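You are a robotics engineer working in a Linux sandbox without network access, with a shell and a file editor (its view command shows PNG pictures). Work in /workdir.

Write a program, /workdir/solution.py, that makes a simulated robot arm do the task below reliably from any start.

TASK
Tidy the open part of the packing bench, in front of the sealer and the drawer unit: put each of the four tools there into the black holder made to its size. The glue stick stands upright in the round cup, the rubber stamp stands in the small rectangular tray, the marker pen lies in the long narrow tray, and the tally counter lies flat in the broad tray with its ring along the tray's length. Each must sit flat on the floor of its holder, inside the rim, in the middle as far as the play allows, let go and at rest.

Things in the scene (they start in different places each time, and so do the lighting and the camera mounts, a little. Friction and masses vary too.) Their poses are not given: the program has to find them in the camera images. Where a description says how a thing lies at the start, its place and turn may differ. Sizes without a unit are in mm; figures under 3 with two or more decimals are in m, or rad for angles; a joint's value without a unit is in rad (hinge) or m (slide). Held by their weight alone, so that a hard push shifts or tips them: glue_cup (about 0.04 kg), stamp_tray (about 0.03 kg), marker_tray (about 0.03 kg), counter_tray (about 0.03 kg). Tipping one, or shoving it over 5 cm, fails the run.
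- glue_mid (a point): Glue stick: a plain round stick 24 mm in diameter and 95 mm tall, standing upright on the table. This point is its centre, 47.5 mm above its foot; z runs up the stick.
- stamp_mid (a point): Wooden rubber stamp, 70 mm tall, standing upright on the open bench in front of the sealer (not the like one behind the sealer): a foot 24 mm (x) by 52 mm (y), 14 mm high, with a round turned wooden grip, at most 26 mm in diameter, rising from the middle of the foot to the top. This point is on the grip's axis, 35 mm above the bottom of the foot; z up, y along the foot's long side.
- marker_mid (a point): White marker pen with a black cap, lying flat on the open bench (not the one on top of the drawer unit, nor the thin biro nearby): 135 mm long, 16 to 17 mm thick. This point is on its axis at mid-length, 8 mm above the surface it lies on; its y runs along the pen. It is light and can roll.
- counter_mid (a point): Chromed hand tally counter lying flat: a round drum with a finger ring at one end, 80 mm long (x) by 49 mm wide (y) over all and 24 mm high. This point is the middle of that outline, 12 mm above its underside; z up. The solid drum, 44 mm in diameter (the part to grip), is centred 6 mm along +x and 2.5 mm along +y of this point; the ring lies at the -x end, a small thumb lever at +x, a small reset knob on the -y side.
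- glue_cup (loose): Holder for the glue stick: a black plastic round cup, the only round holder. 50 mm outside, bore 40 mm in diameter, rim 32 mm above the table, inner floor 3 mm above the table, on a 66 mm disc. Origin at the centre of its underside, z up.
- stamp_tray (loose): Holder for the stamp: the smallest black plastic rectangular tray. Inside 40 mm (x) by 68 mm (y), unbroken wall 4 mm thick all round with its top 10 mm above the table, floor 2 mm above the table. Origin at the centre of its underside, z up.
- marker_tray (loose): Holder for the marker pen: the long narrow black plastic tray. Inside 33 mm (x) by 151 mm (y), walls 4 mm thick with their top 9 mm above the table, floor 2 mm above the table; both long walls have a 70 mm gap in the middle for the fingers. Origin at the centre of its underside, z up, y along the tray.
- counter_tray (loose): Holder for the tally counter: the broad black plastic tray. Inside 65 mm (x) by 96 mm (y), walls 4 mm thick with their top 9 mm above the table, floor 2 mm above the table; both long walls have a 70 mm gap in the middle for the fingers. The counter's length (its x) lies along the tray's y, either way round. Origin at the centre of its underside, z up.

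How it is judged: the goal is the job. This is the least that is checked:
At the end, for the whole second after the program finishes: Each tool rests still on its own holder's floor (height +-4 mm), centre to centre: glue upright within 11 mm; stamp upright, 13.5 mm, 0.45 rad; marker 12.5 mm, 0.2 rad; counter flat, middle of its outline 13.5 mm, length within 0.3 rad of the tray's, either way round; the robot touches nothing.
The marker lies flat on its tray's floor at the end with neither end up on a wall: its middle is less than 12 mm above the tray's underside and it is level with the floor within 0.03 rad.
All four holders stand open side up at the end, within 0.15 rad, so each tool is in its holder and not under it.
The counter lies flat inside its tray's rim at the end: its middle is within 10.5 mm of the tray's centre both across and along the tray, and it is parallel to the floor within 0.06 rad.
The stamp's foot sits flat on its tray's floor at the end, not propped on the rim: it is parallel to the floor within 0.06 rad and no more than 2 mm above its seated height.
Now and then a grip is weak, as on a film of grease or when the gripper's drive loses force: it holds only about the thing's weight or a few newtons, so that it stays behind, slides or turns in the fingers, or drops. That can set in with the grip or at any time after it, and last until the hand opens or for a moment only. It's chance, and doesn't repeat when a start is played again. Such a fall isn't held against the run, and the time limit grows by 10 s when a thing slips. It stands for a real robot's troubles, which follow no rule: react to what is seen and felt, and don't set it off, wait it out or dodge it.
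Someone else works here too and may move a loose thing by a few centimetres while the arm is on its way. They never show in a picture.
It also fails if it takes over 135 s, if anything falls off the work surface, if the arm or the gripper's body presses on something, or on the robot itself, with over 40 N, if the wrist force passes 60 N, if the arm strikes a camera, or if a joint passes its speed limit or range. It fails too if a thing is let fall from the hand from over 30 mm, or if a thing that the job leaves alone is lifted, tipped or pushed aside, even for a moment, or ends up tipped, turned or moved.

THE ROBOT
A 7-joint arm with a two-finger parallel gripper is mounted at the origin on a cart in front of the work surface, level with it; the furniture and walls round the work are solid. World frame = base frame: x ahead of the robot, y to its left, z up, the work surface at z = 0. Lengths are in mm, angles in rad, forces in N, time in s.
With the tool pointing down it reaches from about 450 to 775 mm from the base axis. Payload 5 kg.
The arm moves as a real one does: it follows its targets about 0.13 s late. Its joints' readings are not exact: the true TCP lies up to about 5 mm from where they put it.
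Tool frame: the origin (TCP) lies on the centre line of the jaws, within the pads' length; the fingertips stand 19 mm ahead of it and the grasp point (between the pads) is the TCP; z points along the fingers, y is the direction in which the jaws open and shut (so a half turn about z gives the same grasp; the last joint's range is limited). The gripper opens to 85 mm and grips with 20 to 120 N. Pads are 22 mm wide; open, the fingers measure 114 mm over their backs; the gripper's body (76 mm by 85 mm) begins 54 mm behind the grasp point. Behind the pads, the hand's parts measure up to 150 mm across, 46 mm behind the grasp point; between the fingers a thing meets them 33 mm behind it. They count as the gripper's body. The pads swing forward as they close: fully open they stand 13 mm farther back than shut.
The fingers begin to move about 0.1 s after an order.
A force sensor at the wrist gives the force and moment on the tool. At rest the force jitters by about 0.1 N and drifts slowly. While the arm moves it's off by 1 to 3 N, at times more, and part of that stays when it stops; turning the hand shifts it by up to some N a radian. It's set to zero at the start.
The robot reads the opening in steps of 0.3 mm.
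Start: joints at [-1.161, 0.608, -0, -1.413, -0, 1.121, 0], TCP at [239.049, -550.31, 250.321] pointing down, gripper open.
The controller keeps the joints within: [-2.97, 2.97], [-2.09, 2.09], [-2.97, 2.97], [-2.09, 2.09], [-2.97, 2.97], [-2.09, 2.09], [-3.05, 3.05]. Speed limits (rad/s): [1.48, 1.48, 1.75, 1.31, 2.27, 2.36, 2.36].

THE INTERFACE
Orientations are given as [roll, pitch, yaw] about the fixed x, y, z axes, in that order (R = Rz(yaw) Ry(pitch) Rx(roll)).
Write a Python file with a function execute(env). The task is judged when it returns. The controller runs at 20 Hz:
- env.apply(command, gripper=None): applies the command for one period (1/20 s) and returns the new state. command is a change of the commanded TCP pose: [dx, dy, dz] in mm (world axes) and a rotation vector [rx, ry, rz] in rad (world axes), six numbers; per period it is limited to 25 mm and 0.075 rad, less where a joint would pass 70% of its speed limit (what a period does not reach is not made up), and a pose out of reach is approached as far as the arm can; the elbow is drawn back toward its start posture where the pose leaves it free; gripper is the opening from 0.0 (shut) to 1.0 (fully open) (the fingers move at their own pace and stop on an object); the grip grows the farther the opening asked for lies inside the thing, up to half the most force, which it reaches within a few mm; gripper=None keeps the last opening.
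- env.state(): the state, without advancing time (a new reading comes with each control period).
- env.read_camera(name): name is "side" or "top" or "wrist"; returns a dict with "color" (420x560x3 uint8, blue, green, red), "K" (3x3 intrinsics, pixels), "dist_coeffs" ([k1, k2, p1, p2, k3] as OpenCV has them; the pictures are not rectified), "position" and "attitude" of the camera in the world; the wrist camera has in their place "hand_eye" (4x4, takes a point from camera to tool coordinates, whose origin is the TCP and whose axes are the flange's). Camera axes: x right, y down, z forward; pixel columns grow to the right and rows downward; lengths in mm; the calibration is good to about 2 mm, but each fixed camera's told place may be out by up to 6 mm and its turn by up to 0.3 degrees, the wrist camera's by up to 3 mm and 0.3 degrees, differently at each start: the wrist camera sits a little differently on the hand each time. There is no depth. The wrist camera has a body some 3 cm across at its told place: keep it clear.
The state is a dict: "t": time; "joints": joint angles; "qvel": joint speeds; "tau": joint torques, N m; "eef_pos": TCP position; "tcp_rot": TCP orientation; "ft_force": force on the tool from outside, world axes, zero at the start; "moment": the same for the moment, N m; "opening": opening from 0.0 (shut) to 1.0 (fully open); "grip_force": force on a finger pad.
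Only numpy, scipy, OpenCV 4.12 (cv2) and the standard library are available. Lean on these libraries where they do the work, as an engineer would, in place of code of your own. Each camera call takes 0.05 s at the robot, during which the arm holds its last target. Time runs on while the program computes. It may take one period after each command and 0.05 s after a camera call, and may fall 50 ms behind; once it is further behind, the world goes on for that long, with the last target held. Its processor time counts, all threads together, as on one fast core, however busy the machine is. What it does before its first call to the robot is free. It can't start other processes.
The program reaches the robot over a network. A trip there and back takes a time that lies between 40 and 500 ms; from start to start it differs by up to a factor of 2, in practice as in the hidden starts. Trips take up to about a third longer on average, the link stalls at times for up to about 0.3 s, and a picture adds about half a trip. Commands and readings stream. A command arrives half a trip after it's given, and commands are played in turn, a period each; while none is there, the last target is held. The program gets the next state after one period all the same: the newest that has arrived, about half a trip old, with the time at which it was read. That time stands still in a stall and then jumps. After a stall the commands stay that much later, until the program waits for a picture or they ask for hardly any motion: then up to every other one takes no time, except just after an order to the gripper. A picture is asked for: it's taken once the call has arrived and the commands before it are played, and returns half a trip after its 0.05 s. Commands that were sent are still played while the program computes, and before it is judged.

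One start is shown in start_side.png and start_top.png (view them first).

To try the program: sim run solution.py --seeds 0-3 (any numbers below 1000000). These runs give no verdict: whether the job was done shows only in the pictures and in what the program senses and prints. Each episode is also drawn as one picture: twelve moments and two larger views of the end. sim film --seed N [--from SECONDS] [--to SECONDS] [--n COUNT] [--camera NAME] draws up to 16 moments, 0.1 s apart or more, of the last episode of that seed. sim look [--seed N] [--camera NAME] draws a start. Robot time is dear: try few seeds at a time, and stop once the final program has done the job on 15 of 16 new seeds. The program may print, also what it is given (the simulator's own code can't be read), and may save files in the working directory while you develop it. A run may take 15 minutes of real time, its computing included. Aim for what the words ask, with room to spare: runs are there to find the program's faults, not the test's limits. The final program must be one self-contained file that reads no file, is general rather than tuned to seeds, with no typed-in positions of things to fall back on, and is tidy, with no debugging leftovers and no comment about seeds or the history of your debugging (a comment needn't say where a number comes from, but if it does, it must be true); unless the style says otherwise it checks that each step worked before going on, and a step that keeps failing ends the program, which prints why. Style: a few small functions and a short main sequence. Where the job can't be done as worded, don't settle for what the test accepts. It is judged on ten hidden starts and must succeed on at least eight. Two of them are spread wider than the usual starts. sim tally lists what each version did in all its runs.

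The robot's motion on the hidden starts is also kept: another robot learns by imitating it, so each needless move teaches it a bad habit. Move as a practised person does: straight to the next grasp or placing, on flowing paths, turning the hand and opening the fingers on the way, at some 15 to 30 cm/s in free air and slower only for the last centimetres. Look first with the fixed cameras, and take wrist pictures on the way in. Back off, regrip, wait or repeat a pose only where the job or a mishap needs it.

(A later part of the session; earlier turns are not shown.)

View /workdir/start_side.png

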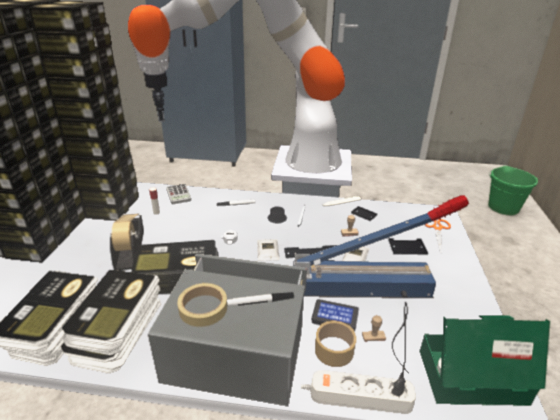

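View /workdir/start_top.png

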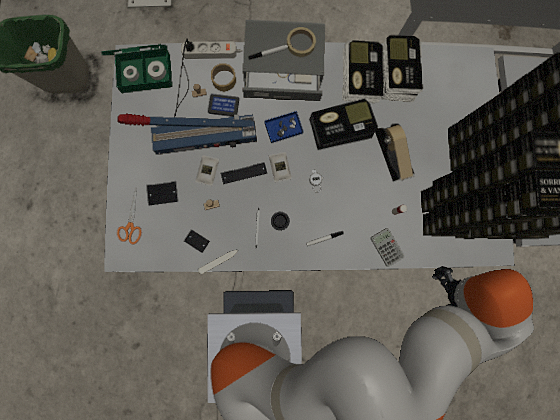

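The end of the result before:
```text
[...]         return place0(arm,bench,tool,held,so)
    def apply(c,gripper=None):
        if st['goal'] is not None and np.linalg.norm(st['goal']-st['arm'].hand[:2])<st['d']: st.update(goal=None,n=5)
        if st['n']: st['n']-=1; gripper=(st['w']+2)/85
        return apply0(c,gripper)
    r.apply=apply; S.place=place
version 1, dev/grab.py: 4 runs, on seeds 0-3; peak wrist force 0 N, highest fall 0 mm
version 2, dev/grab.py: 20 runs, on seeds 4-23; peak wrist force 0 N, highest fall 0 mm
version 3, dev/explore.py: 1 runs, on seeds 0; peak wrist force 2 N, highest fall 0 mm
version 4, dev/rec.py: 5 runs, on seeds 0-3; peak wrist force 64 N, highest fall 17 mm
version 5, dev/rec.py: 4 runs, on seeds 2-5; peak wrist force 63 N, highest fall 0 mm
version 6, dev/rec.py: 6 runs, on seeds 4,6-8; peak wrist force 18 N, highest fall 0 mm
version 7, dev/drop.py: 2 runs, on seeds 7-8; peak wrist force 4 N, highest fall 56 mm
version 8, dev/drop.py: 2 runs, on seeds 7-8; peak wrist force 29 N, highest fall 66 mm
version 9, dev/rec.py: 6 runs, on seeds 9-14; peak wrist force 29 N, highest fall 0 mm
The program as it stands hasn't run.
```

```bash
cd /workdir && sed -n '900,$p' solution.py; cat dev/summ.py dev/view.py dev/common.py; cd dev; python3 summ.py 11 14
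```

View /workdir/pics/film_50_11.png

```text


def execute(env):
    arm = Arm(env)
    try:
        bench = Bench(arm.look_from_top())
        for tool in best_order(bench, arm.hand):
            put_away(arm, bench, tool)
        arm.move([arm.risen()], 170)
    except Stuck as reason:
        print(f"Giving up: {reason}")
from view import *
np.set_printoptions(suppress=True)
for s in map(int,sys.argv[1:]):
    log,pics,fits=loadlog(s); print('== seed',s)
    T=np.array([l[2]['t'] for l in log]); G=np.array([l[2]['grip_force'] for l in log]); F=np.array([l[2]['ft_force'] for l in log]); O=np.array([l[1] for l in log])*85
    for i,(n,c,a,b,k) in enumerate(pics):
        if i<2: continue
        out='%2d %5.1f %s'%(i,b['t'],n[0])
        for j,name,sc,P,_,_ in fits:
            if j==i: out+=' | %s %.2f %s %s'%(name[:12],sc,P[:3,3].round(1),Rotation.from_matrix(P[:3,:3]).as_euler('xyz').round(2))
        k0=pics[i-1][4]
        if k>k0: out+='  maxF %.0f'%np.linalg.norm(F[k0:k],axis=1).max()+(' grip '+' '.join('%.0f'%g for g in G[max(k0,k-22):k:2]) if G[k0:k].max()>0 and G[k-1]<40 else '')
        print(out)
from t1 import *
import pickle
TH={t.name:t.parts for t in ALL}; TH['pads']=OPEN_PADS; TH['barrel']=BARREL
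def loadlog(s): return pickle.load(open(f'/workdir/dev/logs/{s}.pkl','rb'))
def sheet(s,out='/tmp/m0.png',sel=None):
    log,pics,fits=loadlog(s); ims=[]
    for i,(n,c,a,b,k) in enumerate(pics):
        K=np.array(c['K']); im=cv2.undistort(c['color'],K,np.array(c['dist_coeffs'])); im=(255*(im/255.)**.7).astype(np.uint8); y=15
        cv2.putText(im,'%d t=%.1f'%(i,b['t']),(450,15),0,.5,(0,0,255),1)
        for j,name,sc,T,P,clear in fits:
            if j!=i: continue
            v=object.__new__(View); v.K=K; v.pose=P
            m=np.unpackbits(clear).reshape(420,560)
            if y==15 and n=='wrist': cv2.drawContours(im,cv2.findContours(m,cv2.RETR_LIST,2)[0],-1,(0,0,200),1)
            Pn,nn,cc=outline(v,TH[name],T,2.5)
            for p,kk in zip(v.project(Pn),cc): cv2.circle(im,tuple(p.round().astype(int).tolist()),1,[(0,255,0),(255,0,0),(0,255,255),(255,255,0),(255,0,255)][kk],-1)
            txt='%s %.2f %s %s'%(name,sc,T[:3,3].round(1),Rotation.from_matrix(T[:3,:3]).as_euler('xyz').round(2))
            if n=='wrist': print(i,'%.1f'%b['t'],txt)
            cv2.putText(im,txt[:len(name)+5],(5,y),0,.5,(0,0,255),1); y+=15
        if (sel is None and i>1) or (sel and i in sel): ims.append(im)
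    while len(ims)%3: ims.append(ims[0]*0)
    cv2.imwrite(out,np.vstack([np.hstack(ims[i:i+3]) for i in range(0,len(ims),3)]))
def trace(s,t0,t1):
    log,pics,fits=loadlog(s); p=np.array([239.049,-550.31,250.321])
    for c,g,st in log:
        p=p+c[:3]
        if t0<=st['t']<=t1: print('%.2f'%st['t'],p.round(1),st['eef_pos'].round(1),'F',st['ft_force'].round(1),'g %.1f %.1f %.1f'%(g*85,st['opening']*85,st['grip_force']))
if __name__=='__main__':
    if len(sys.argv)>3: trace(int(sys.argv[1]),float(sys.argv[2]),float(sys.argv[3]))
    else: sheet(int(sys.argv[1]),sel=eval(sys.argv[2]) if len(sys.argv)>2 else None)
import pickle,cv2,numpy as np
from scipy.spatial.transform import Rotation as Rot
def load(s): return pickle.load(open(f'/workdir/dev/starts/{s}.pkl','rb'))
def proj(c,P):
    R=Rot.from_euler('xyz',c['attitude']).as_matrix()
    q=(P-np.array(c['position']))@R
    u=q[...,:2]/q[...,2:]; r=(u**2).sum(-1,keepdims=True)
    u=u*(1+c['dist_coeffs'][0]*r)
    K=np.array(c['K']); return u*[K[0,0],K[1,1]]+K[:2,2]
def ortho(c,z=0,x=(330,850),y=(-550,500),res=1.):
    X,Y=np.meshgrid(np.arange(x[1],x[0],-res),np.arange(y[1],y[0],-res),indexing='ij')
    uv=proj(c,np.stack([X,Y,X*0+z],-1)).astype(np.float32)
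    return cv2.remap(c['color'],uv[...,0],uv[...,1],cv2.INTER_CUBIC)
== seed 11
 2   3.7 w | stamp 0.99 [449.5 -79.9  -0.8] [ 0.   -0.    0.14]  maxF 3
 3   7.5 w | stamp 0.81 [-0.2 -0.  54. ] [-3.14  0.   -2.1 ] | stamp 0.80 [-0.2 -0.  53.9] [-3.14  0.   -2.1 ] | stamp tray 0.96 [ 656.3 -217.5    1.3] [-0.   -0.    2.39]  maxF 4
 4   9.2 w | stamp 0.94 [ 655.8 -217.5    3.8] [ 0.   -0.   -0.75]  maxF 2 grip 35 34 26 23 23 21 20 17 16 15 0
 5  11.7 w | marker 1.00 [ 527.5 -486.8    1.3] [ 0.  -0.  -2.9]  maxF 4
 6  17.4 w | barrel 0.61 [-4.6  0.  24.5] [ 2.97 -0.    1.57] | marker tray 0.86 [561.1 296.3   1.3] [-0.   -0.    2.75]  maxF 5
 7  19.1 w | barrel 0.81 [560.7 295.9   3.8] [-0.    0.    2.77]  maxF 2 grip 38 37 32 27 25 22 20 18 18 18 0
 8  21.3 w | counter 0.84 [400.9 300.1   1.4] [ 0.    0.   -0.47]  maxF 2
 9  25.6 w | counter 0.94 [-3.9  2.5 24. ] [ 3.14 -0.    0.02] | counter 0.89 [-5.4  2.5 25.8] [ 3.14 -0.02  0.01] | counter tray 0.94 [619.8  33.    1.6] [-0.    0.   -3.12]  maxF 10
10  27.1 w | counter 0.91 [620.6  34.7   4.2] [-0.    0.   -1.55]  maxF 32 grip 33 31 24 21 20 17 16 15 16 15 0
11  28.9 w | glue stick 0.82 [531.5 101.4   1.5] [0.   0.   0.02]  maxF 3
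12  32.6 w | glue stick 0.84 [ 0.2  0.  73. ] [-3.14 -0.   -1.57] | glue stick 0.87 [-1.3  0.  72.9] [-3.12 -0.   -1.6 ] | glue cup 0.98 [ 397.5 -204.9    1.4] [ 0.   -0.    0.07]  maxF 5 grip 5 5 5 5 5 5 5 5 5 5 5
13  34.1 w | glue stick 0.82 [ 396.9 -205.4    4.8] [0.   0.   0.14]  maxF 2 grip 5 5 5 5 5 5 5 5 5 5 0
== seed 14
 2   4.0 w | glue stick 0.90 [564.7  33.6   0.7] [-0.   -0.    0.08]  maxF 3
 3   8.7 w | glue stick 0.85 [12.4  0.  72. ] [-2.99  0.08  1.07] | glue stick 0.86 [11.5  0.  72.1] [-3.    0.08  1.07] | glue cup 0.98 [ 441.5 -534.6    1.6] [-0.   -0.    0.03]  maxF 4
 4  10.3 w | glue stick 0.75 [ 441.5 -532.8    5.1] [-0.   -0.    0.56]  maxF 2 grip 23 18 16 14 11 10 10 10 10 10 0
 5  14.3 w | stamp 0.95 [404.6 206.7   1. ] [-0.    0.   -0.12]  maxF 3
 6  18.0 w | stamp 0.87 [ 9.6 -0.  53.2] [-2.99 -0.08  2.09] | stamp 0.86 [ 9.7 -0.  50.7] [-3.03 -0.07  2.09] | stamp tray 0.96 [655.6 281.    1.6] [-0.   -0.   -2.57]  maxF 3
 7  19.5 w | stamp 0.95 [656.  280.7   4.1] [-0.   -0.    0.57]  maxF 3 grip 35 35 31 25 23 22 21 18 17 16 0
 8  21.8 w | marker 0.94 [644.5  43.1   1.3] [-0.    0.   -2.74]  maxF 5
 9  25.7 w | barrel 0.73 [ 0.1  0.  23.3] [ 3.14  0.   -1.57] | marker tray 0.94 [ 405.3 -223.8    1.9] [-0.    0.   -2.91]  maxF 3
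10  27.3 w | barrel 0.82 [ 405.2 -223.8    4.4] [ 0.   -0.   -2.91]  maxF 2 grip 40 38 32 26 24 23 20 18 17 6 0
11  29.1 w | counter 0.96 [ 514.  -143.5    1.5] [-0.    0.    0.93]  maxF 2
12  32.5 w | counter 0.85 [-3. -2. 24.] [3.14 0.   0.72] | counter 0.95 [-7.6 -2.  31. ] [ 3.12 -0.03  0.7 ] | counter tray 0.96 [ 605.7 -327.4    1.9] [-0.    0.    2.53]  maxF 5
13  34.1 w | counter 0.90 [ 605.2 -327.4    4.4] [-0.   -0.    0.93]  maxF 6 grip 42 35 34 25 23 21 20 19 16 4 0
```

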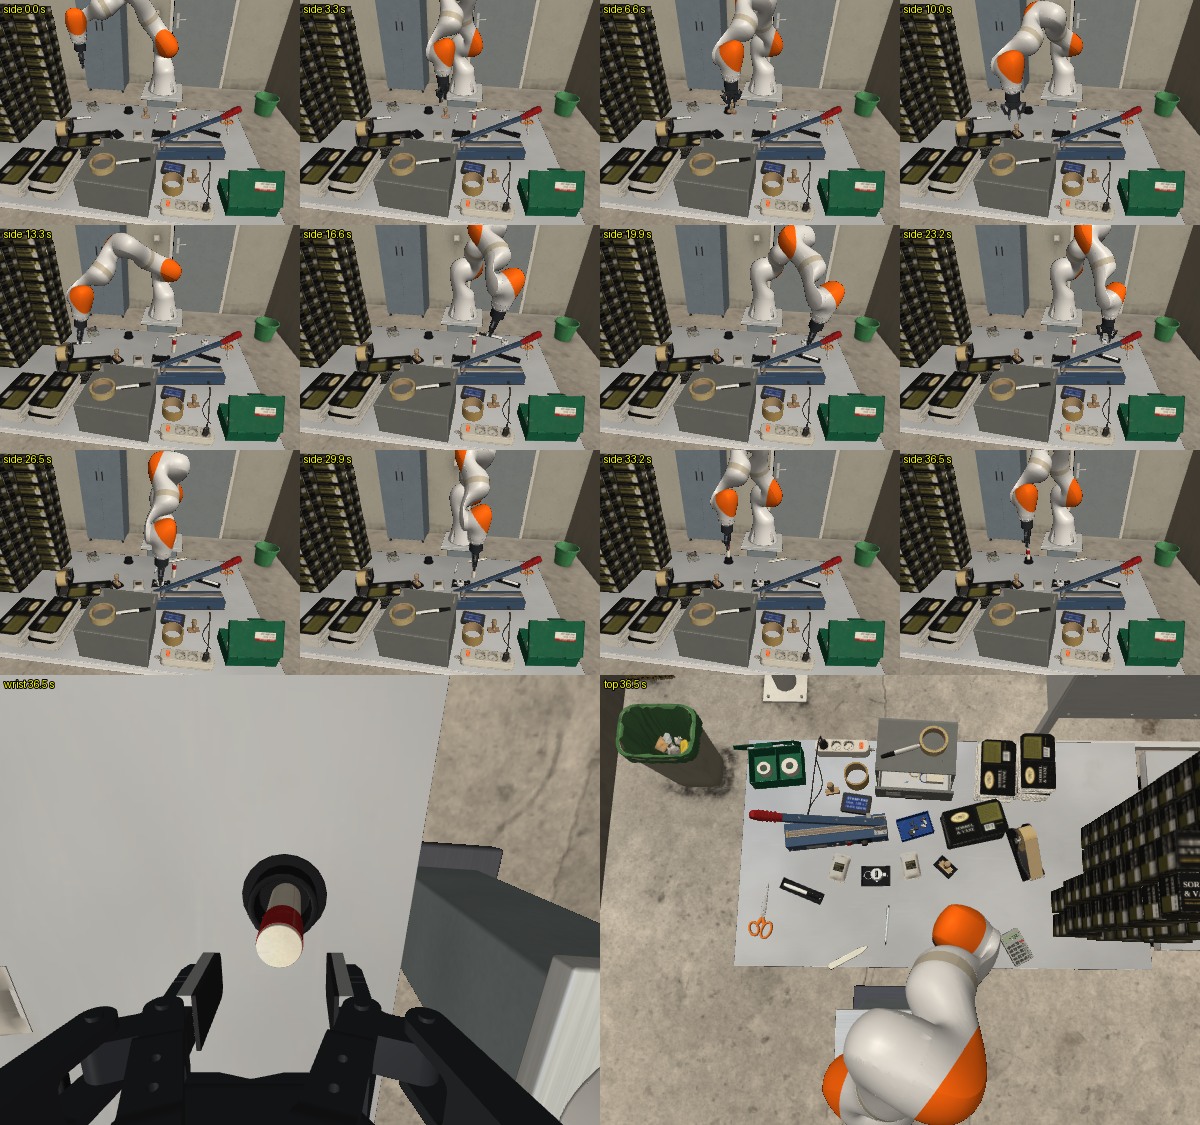

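```bash
cd /workdir/dev; python3 view.py 11 21 27.3 | awk 'NR%2==0'; echo; python3 view.py 14 29 34.2 | awk 'NR%2==0'; python3 view.py 14 "[11,12,13]"
```

View /tmp/m0.png

```text
21.07 [410.5 298.6  90.3] [418.3 298.4  97.2] F [-0.9 -0.8 -0.1] g 64.5 64.4 0.0
21.45 [410.5 298.6  90.1] [410.6 298.6  90.3] F [ 0.2 -0.4  0.5] g 64.5 64.4 0.0
21.56 [410.  298.7  87.6] [410.6 298.5  90.3] F [ 0.2 -0.5  0.4] g 64.5 64.4 0.0
21.65 [408.9 299.1  79.8] [410.5 298.6  89.9] F [0.2 0.1 0.5] g 64.5 64.4 0.0
21.75 [407.8 299.5  67.8] [410.1 298.8  87.3] F [0.3 0.1 1.7] g 64.5 64.4 0.0
21.85 [407.4 299.6  54.9] [409.2 299.2  80.4] F [-0.4 -0.8  1.6] g 64.5 64.4 0.0
21.95 [407.4 299.6  42.9] [408.2 299.5  69.6] F [-0.5  0.2  1. ] g 64.5 64.4 0.0
22.05 [407.4 299.6  33.9] [407.7 299.7  57.3] F [ 0.6  0.6 -0.1] g 64.5 64.4 0.0
22.15 [407.4 299.6  28.6] [407.5 299.7  45.5] F [ 0.2 -0.4  0.2] g 64.5 64.4 0.0
22.26 [407.4 299.6  26.1] [407.4 299.7  35.6] F [ 0.6 -0.2 -0.7] g 64.5 64.4 0.0
22.29 [407.4 299.6  25.4] [407.4 299.6  33.3] F [ 0.3  0.3 -1.3] g 64.5 64.4 0.0
22.45 [407.4 299.6  25.4] [407.3 299.6  27. ] F [ 0.9 -0.  -0.3] g 41.3 64.4 0.0
22.56 [407.4 299.6  25.4] [407.4 299.6  25.7] F [ 0.4 -0.1 -0.1] g 41.3 64.4 0.0
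22.66 [407.4 299.6  25.4] [407.4 299.6  25.5] F [ 0.3 -0.2 -0. ] g 41.3 59.7 0.0
22.74 [407.4 299.6  25.4] [407.4 299.6  25.4] F [ 0.2 -0.1  0.1] g 41.3 47.6 0.0
22.86 [407.4 299.6  25.6] [407.5 299.7  25.5] F [-0.5 -0.8  6.5] g 40.9 41.7 17.5
22.95 [407.4 299.6  29. ] [407.4 299.7  25.5] F [-0.6 -0.5  6.4] g 40.9 41.7 17.5
23.05 [407.4 299.6  39.3] [407.4 299.6  25.7] F [ 0.  -0.2 -1. ] g 34.5 41.4 24.8
23.15 [407.4 299.6  55.1] [407.3 299.6  28.3] F [ 0.4 -0.2 -1.2] g 34.5 41.4 25.1
23.25 [407.9 299.5  72.3] [407.3 299.6  36.5] F [ 0.4 -0.5 -1.5] g 34.5 40.5 60.4
23.36 [411.7 298.4  90.8] [407.4 299.6  51.4] F [ 0.7  0.2 -0.6] g 34.5 40.5 60.5
23.46 [421.7 294.4 110.9] [408.1 299.5  67.9] F [ 0.4  1.1 -0.9] g 34.5 40.5 60.5
23.56 [436.8 286.6 130.6] [411.4 298.5  85.9] F [-0.6  0.9 -1.8] g 34.5 40.5 60.5
23.65 [453.8 275.3 147.7] [419.1 295.5 103.7] F [-2.   1.6 -0.4] g 34.5 40.5 60.5
23.75 [471.7 261.2 161.9] [432.3 289.1 123.3] F [ 0.2  1.5 -0.1] g 34.5 40.5 60.5
23.85 [489.8 244.9 173. ] [448.4 279.1 141.1] F [-0.6  1.3  0.3] g 34.5 40.5 60.5
23.95 [507.9 226.9 181.3] [465.8 266.1 156.2] F [0.5 0.7 0.4] g 34.5 40.5 60.5
24.06 [525.8 207.6 186.9] [485.2 249.3 169.4] F [ 0.4  0.7 -0.7] g 34.5 40.5 60.6
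24.15 [543.1 187.3 189.8] [501.8 233.4 177.8] F [ 0.5  0.4 -0.3] g 34.5 40.5 60.5
24.25 [559.8 166.2 190.2] [519.7 214.6 184.4] F [-0.7 -0.9 -0.5] g 34.5 42.0 6.1
24.36 [575.6 144.6 187.7] [538.6 193.  188.6] F [-0.2 -0.1 -0.7] g 34.5 40.2 61.7
24.46 [590.2 122.8 182.2] [555.4 172.2 189.6] F [0.1 1.6 1.2] g 34.5 40.2 61.7
24.54 [603.1 101.1 173.4] [568.8 154.4 188.4] F [-0.2  0.2  0.6] g 34.5 40.2 61.8
24.66 [613.6  80.1 160.9] [586.3 129.  183.3] F [-1.9 -0.6 -0.2] g 34.5 40.2 61.8
24.74 [620.9  60.9 144.6] [597.5 110.9 176.9] F [-1.6 -0.9  1.2] g 34.5 40.2 61.8
24.86 [624.4  45.7 126.7] [610.6  86.2 163.8] F [-0.9 -0.7 -0.2] g 34.5 40.2 61.8
24.95 [624.8  35.8 111.2] [618.1  68.2 150. ] F [-0.1 -1.   0.2] g 34.5 40.2 61.8
25.06 [623.7  30.4 100.2] [623.1  50.6 131.6] F [ 0.7 -0.6 -1.1] g 34.5 40.2 61.8
25.15 [622.9  27.9  94.2] [624.3  40.  117. ] F [ 0.5 -1.7 -1.6] g 34.5 40.2 61.8
25.25 [622.6  27.2  92.4] [623.9  32.9 104.6] F [ 0.2 -1.3 -1.3] g 34.5 40.2 61.8
25.36 [622.5  27.2  92.3] [623.   29.   96.5] F [-1.  -0.9 -1.5] g 34.5 40.2 61.8
25.68 [622.5  27.3  91.4] [622.5  27.2  92.4] F [-0.1 -0.4 -0. ] g 40.9 40.2 61.8
25.75 [622.5  27.9  86.3] [622.5  27.2  92.3] F [-0.  -0.1  0.2] g 40.9 40.2 61.8
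25.88 [622.4  28.7  76. ] [622.6  27.4  90.7] F [-0.1 -0.2  0.9] g 41.0 41.1 33.1
25.97 [622.4  29.1  63.2] [622.6  27.9  85.9] F [-0.4 -0.2  0.8] g 41.3 41.1 31.5
26.07 [622.4  29.2  50.6] [622.6  28.6  75.5] F [-0.   0.9 -0. ] g 41.4 41.4 24.5
26.16 [622.4  29.2  40.1] [622.5  29.   65.5] F [ 0.1 -0.  -0.5] g 41.5 41.4 21.4
26.27 [622.4  29.2  33.2] [622.4  29.1  52.9] F [-0.1 -1.  -1. ] g 41.5 41.4 19.9
26.38 [622.4  29.2  29.7] [622.4  29.2  41.7] F [-0.3 -0.8 -1.1] g 41.6 41.7 17.1
26.47 [622.4  29.2  28.3] [622.3  29.2  35.1] F [-0.3  0.1 -0.6] g 41.6 41.7 16.0
26.56 [622.4  29.2  28.1] [622.3  29.2  31. ] F [-0.2 -0.2 -0.8] g 41.7 41.7 14.5
26.68 [622.4  29.2  28.1] [622.6  29.2  29.5] F [-5.7 -0.3 29.6] g 64.5 41.7 15.5
26.76 [622.4  29.2  28.1] [622.8  29.2  29.2] F [-6.  -0.  28.7] g 64.5 41.7 15.4
26.88 [622.4  29.2  28.1] [622.4  29.2  28.2] F [-0.1 -0.   0.2] g 64.5 56.2 0.0
27.14 [622.4  29.2  28.4] [622.4  29.2  28.1] F [-0.1 -0.3  0.2] g 64.5 64.4 0.0
27.26 [622.4  29.2  31.8] [622.4  29.1  28.2] F [ 0.1 -0.2  0.2] g 64.5 64.4 0.0

29.27 [ 514.2 -138.    89.8] [ 514.2 -138.1   90.7] F [ 0.2 -0.   0. ] g 64.5 64.4 0.0
29.38 [ 514.6 -137.8   84.7] [ 514.2 -138.    90.6] F [-0.   0.1  0. ] g 64.5 64.4 0.0
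29.48 [ 515.2 -137.4   74.3] [ 514.4 -138.    89. ] F [-0.1  0.   1.5] g 64.5 64.4 0.0
29.57 [ 515.6 -137.2   61.5] [ 514.8 -137.8   84.2] F [0.7 0.3 1.1] g 64.5 64.4 0.0
29.68 [ 515.7 -137.2   48.8] [ 515.3 -137.5   74.7] F [0.3 0.8 1. ] g 64.5 64.4 0.0
29.78 [ 515.7 -137.2   38.1] [ 515.5 -137.3   64.1] F [0.3 0.8 0.3] g 64.5 64.4 0.0
29.88 [ 515.7 -137.2   31. ] [ 515.7 -137.2   54.7] F [-0.   0.   0.3] g 64.5 64.4 0.0
29.98 [ 515.7 -137.2   27.2] [ 515.7 -137.2   42.9] F [-0.2  0.5 -0.7] g 64.5 64.4 0.0
30.07 [ 515.7 -137.2   25.8] [ 515.6 -137.2   35.1] F [ 0.1  0.8 -1.4] g 64.5 64.4 0.0
30.17 [ 515.7 -137.2   25.5] [ 515.6 -137.2   29.9] F [ 0.2  0.1 -0.7] g 64.5 64.4 0.0
30.27 [ 515.7 -137.2   25.5] [ 515.6 -137.2   26.8] F [-0.2  0.3 -0.7] g 41.3 64.4 0.0
30.38 [ 515.7 -137.2   25.5] [ 515.6 -137.2   25.8] F [-0.2  0.4 -0.1] g 41.3 64.4 0.0
30.48 [ 515.7 -137.2   25.5] [ 515.6 -137.2   25.6] F [ 0.   0.4 -0.2] g 41.3 56.5 0.0
30.57 [ 515.7 -137.2   25.5] [ 515.6 -137.2   25.5] F [ 2.5  0.3 -0.3] g 41.3 42.3 3.2
30.68 [ 515.7 -137.2   25.7] [ 515.7 -137.2   25.6] F [-0.5  0.6  4.4] g 40.9 41.7 13.3
30.78 [ 515.7 -137.2   29.2] [ 515.7 -137.2   25.6] F [-0.3  0.7  4.4] g 40.9 41.7 13.3
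30.87 [ 515.7 -137.2   39.5] [ 515.7 -137.2   25.7] F [-0.   0.5  1.8] g 34.5 41.4 16.7
30.98 [ 515.7 -137.2   55.3] [ 515.5 -137.1   27.7] F [ 0.1  0.5 -1.8] g 34.5 41.4 19.2
31.08 [ 515.9 -137.8   72.3] [ 515.5 -137.2   35.7] F [-0.4 -0.3 -2.9] g 34.5 39.9 64.3
31.18 [ 518.6 -143.    88.8] [ 515.6 -137.2   47.7] F [-0.4  0.4 -0.9] g 34.5 39.9 61.0
31.28 [ 525.8 -157.3  102. ] [ 516.  -137.6   65. ] F [-1.2  1.6 -2.4] g 34.5 39.0 62.1
31.38 [ 536.6 -178.9  110.2] [ 517.9 -141.2   81.4] F [-0.6  2.1 -0.3] g 34.5 39.0 60.2
31.48 [ 548.4 -202.6  114.3] [ 523.4 -151.9   95.7] F [-1.4  1.9  0.5] g 34.5 39.0 60.2
31.56 [ 560.4 -226.4  115.9] [ 530.1 -165.   103.8] F [-0.6  1.3  0.2] g 34.5 39.0 60.2
31.68 [ 572.  -249.6  115.4] [ 542.9 -190.4  111.5] F [-0.1  0.5 -0.7] g 34.5 39.0 60.2
31.77 [ 583.1 -271.7  113. ] [ 554.7 -213.9  114.6] F [ 0.5  0.  -1.7] g 34.5 39.0 60.2
31.86 [ 593.3 -292.2  108. ] [ 564.4 -233.4  115.4] F [-0.6  1.5 -1.8] g 34.5 39.0 60.2
31.92 [ 601.6 -308.7  100.9] [ 571.1 -246.8  115. ] F [-0.2  0.6 -1.2] g 34.5 39.0 60.2
32.08 [ 606.1 -317.7   95.1] [ 588.3 -281.2  110.4] F [ 0.   0.1 -1.5] g 34.5 39.0 60.2
32.18 [ 607.3 -320.2   92.8] [ 595.9 -297.3  105.6] F [-0.  -0.3 -0.2] g 34.5 39.0 60.3
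32.27 [ 607.4 -320.3   92.6] [ 601.  -307.3  101.2] F [ 0.4 -0.3 -1.8] g 34.5 39.0 60.3
32.63 [ 607.4 -320.3   92.4] [ 607.3 -320.2   92.6] F [-0.3  0.4 -1.3] g 34.5 39.0 60.3
32.75 [ 607.3 -320.4   89.8] [ 607.4 -320.3   92.5] F [-0.2  0.6 -1.2] g 39.7 39.0 60.3
32.84 [ 607.2 -320.6   81.9] [ 607.4 -320.3   92.1] F [-0.1  0.5 -1. ] g 39.7 39.6 42.1
32.95 [ 607.1 -320.8   69.9] [ 607.4 -320.4   88.8] F [0.7 0.3 0.2] g 40.1 39.9 34.8
33.03 [ 607.1 -320.8   57.3] [ 607.4 -320.6   82.7] F [ 0.8  0.5 -0.8] g 40.2 39.9 33.8
33.12 [ 607.1 -320.8   47. ] [ 607.2 -320.8   72.7] F [ 0.1 -0.3 -0.8] g 40.3 40.2 24.5
33.24 [ 607.1 -320.8   40.4] [ 607.1 -320.9   58.8] F [ 0.   0.2 -1.6] g 40.3 40.2 22.7
33.33 [ 607.1 -320.8   37. ] [ 607.  -320.8   49.6] F [-0.3  0.  -1.6] g 40.4 40.5 21.5
33.44 [ 607.1 -320.8   35.8] [ 607.  -320.8   42. ] F [ 0.   0.4 -2.2] g 40.5 40.5 20.1
33.53 [ 607.1 -320.8   35.6] [ 607.  -320.8   38.3] F [-0.6  0.  -1.4] g 40.6 40.5 18.9
33.65 [ 607.1 -320.8   35.6] [ 607.  -320.8   36.1] F [ 0.2  0.3 -0.2] g 64.5 40.5 15.9
33.75 [ 607.1 -320.8   35.6] [ 607.1 -320.9   35.9] F [0.4 0.  0.6] g 64.5 41.1 4.0
33.84 [ 607.1 -320.8   35.6] [ 607.1 -320.8   35.6] F [-0.2  0.2 -0.3] g 64.5 53.8 0.0
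34.11 [ 607.1 -320.8   35.8] [ 607.1 -320.8   35.6] F [-0.3  0.1 -0.1] g 64.5 64.4 0.0
0 0.1 pads 0.82 [-0.9  0.6  0.1] [0. 0. 0.]
2 4.0 glue stick 0.90 [564.7  33.6   0.7] [-0.   -0.    0.08]
3 8.7 glue stick 0.85 [12.4  0.  72. ] [-2.99  0.08  1.07]
3 8.7 glue stick 0.86 [11.5  0.  72.1] [-3.    0.08  1.07]
3 8.7 glue cup 0.98 [ 441.5 -534.6    1.6] [-0.   -0.    0.03]
4 10.3 glue stick 0.75 [ 441.5 -532.8    5.1] [-0.   -0.    0.56]
5 14.3 stamp 0.95 [404.6 206.7   1. ] [-0.    0.   -0.12]
6 18.0 stamp 0.87 [ 9.6 -0.  53.2] [-2.99 -0.08  2.09]
6 18.0 stamp 0.86 [ 9.7 -0.  50.7] [-3.03 -0.07  2.09]
6 18.0 stamp tray 0.96 [655.6 281.    1.6] [-0.   -0.   -2.57]
7 19.5 stamp 0.95 [656.  280.7   4.1] [-0.   -0.    0.57]
8 21.8 marker 0.94 [644.5  43.1   1.3] [-0.    0.   -2.74]
9 25.7 barrel 0.73 [ 0.1  0.  23.3] [ 3.14  0.   -1.57]
9 25.7 marker tray 0.94 [ 405.3 -223.8    1.9] [-0.    0.   -2.91]
10 27.3 barrel 0.82 [ 405.2 -223.8    4.4] [ 0.   -0.   -2.91]
11 29.1 counter 0.96 [ 514.  -143.5    1.5] [-0.    0.    0.93]
12 32.5 counter 0.85 [-3. -2. 24.] [3.14 0.   0.72]
12 32.5 counter 0.95 [-7.6 -2.  31. ] [ 3.12 -0.03  0.7 ]
12 32.5 counter tray 0.96 [ 605.7 -327.4    1.9] [-0.    0.    2.53]
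13 34.1 counter 0.90 [ 605.2 -327.4    4.4] [-0.   -0.    0.93]
```

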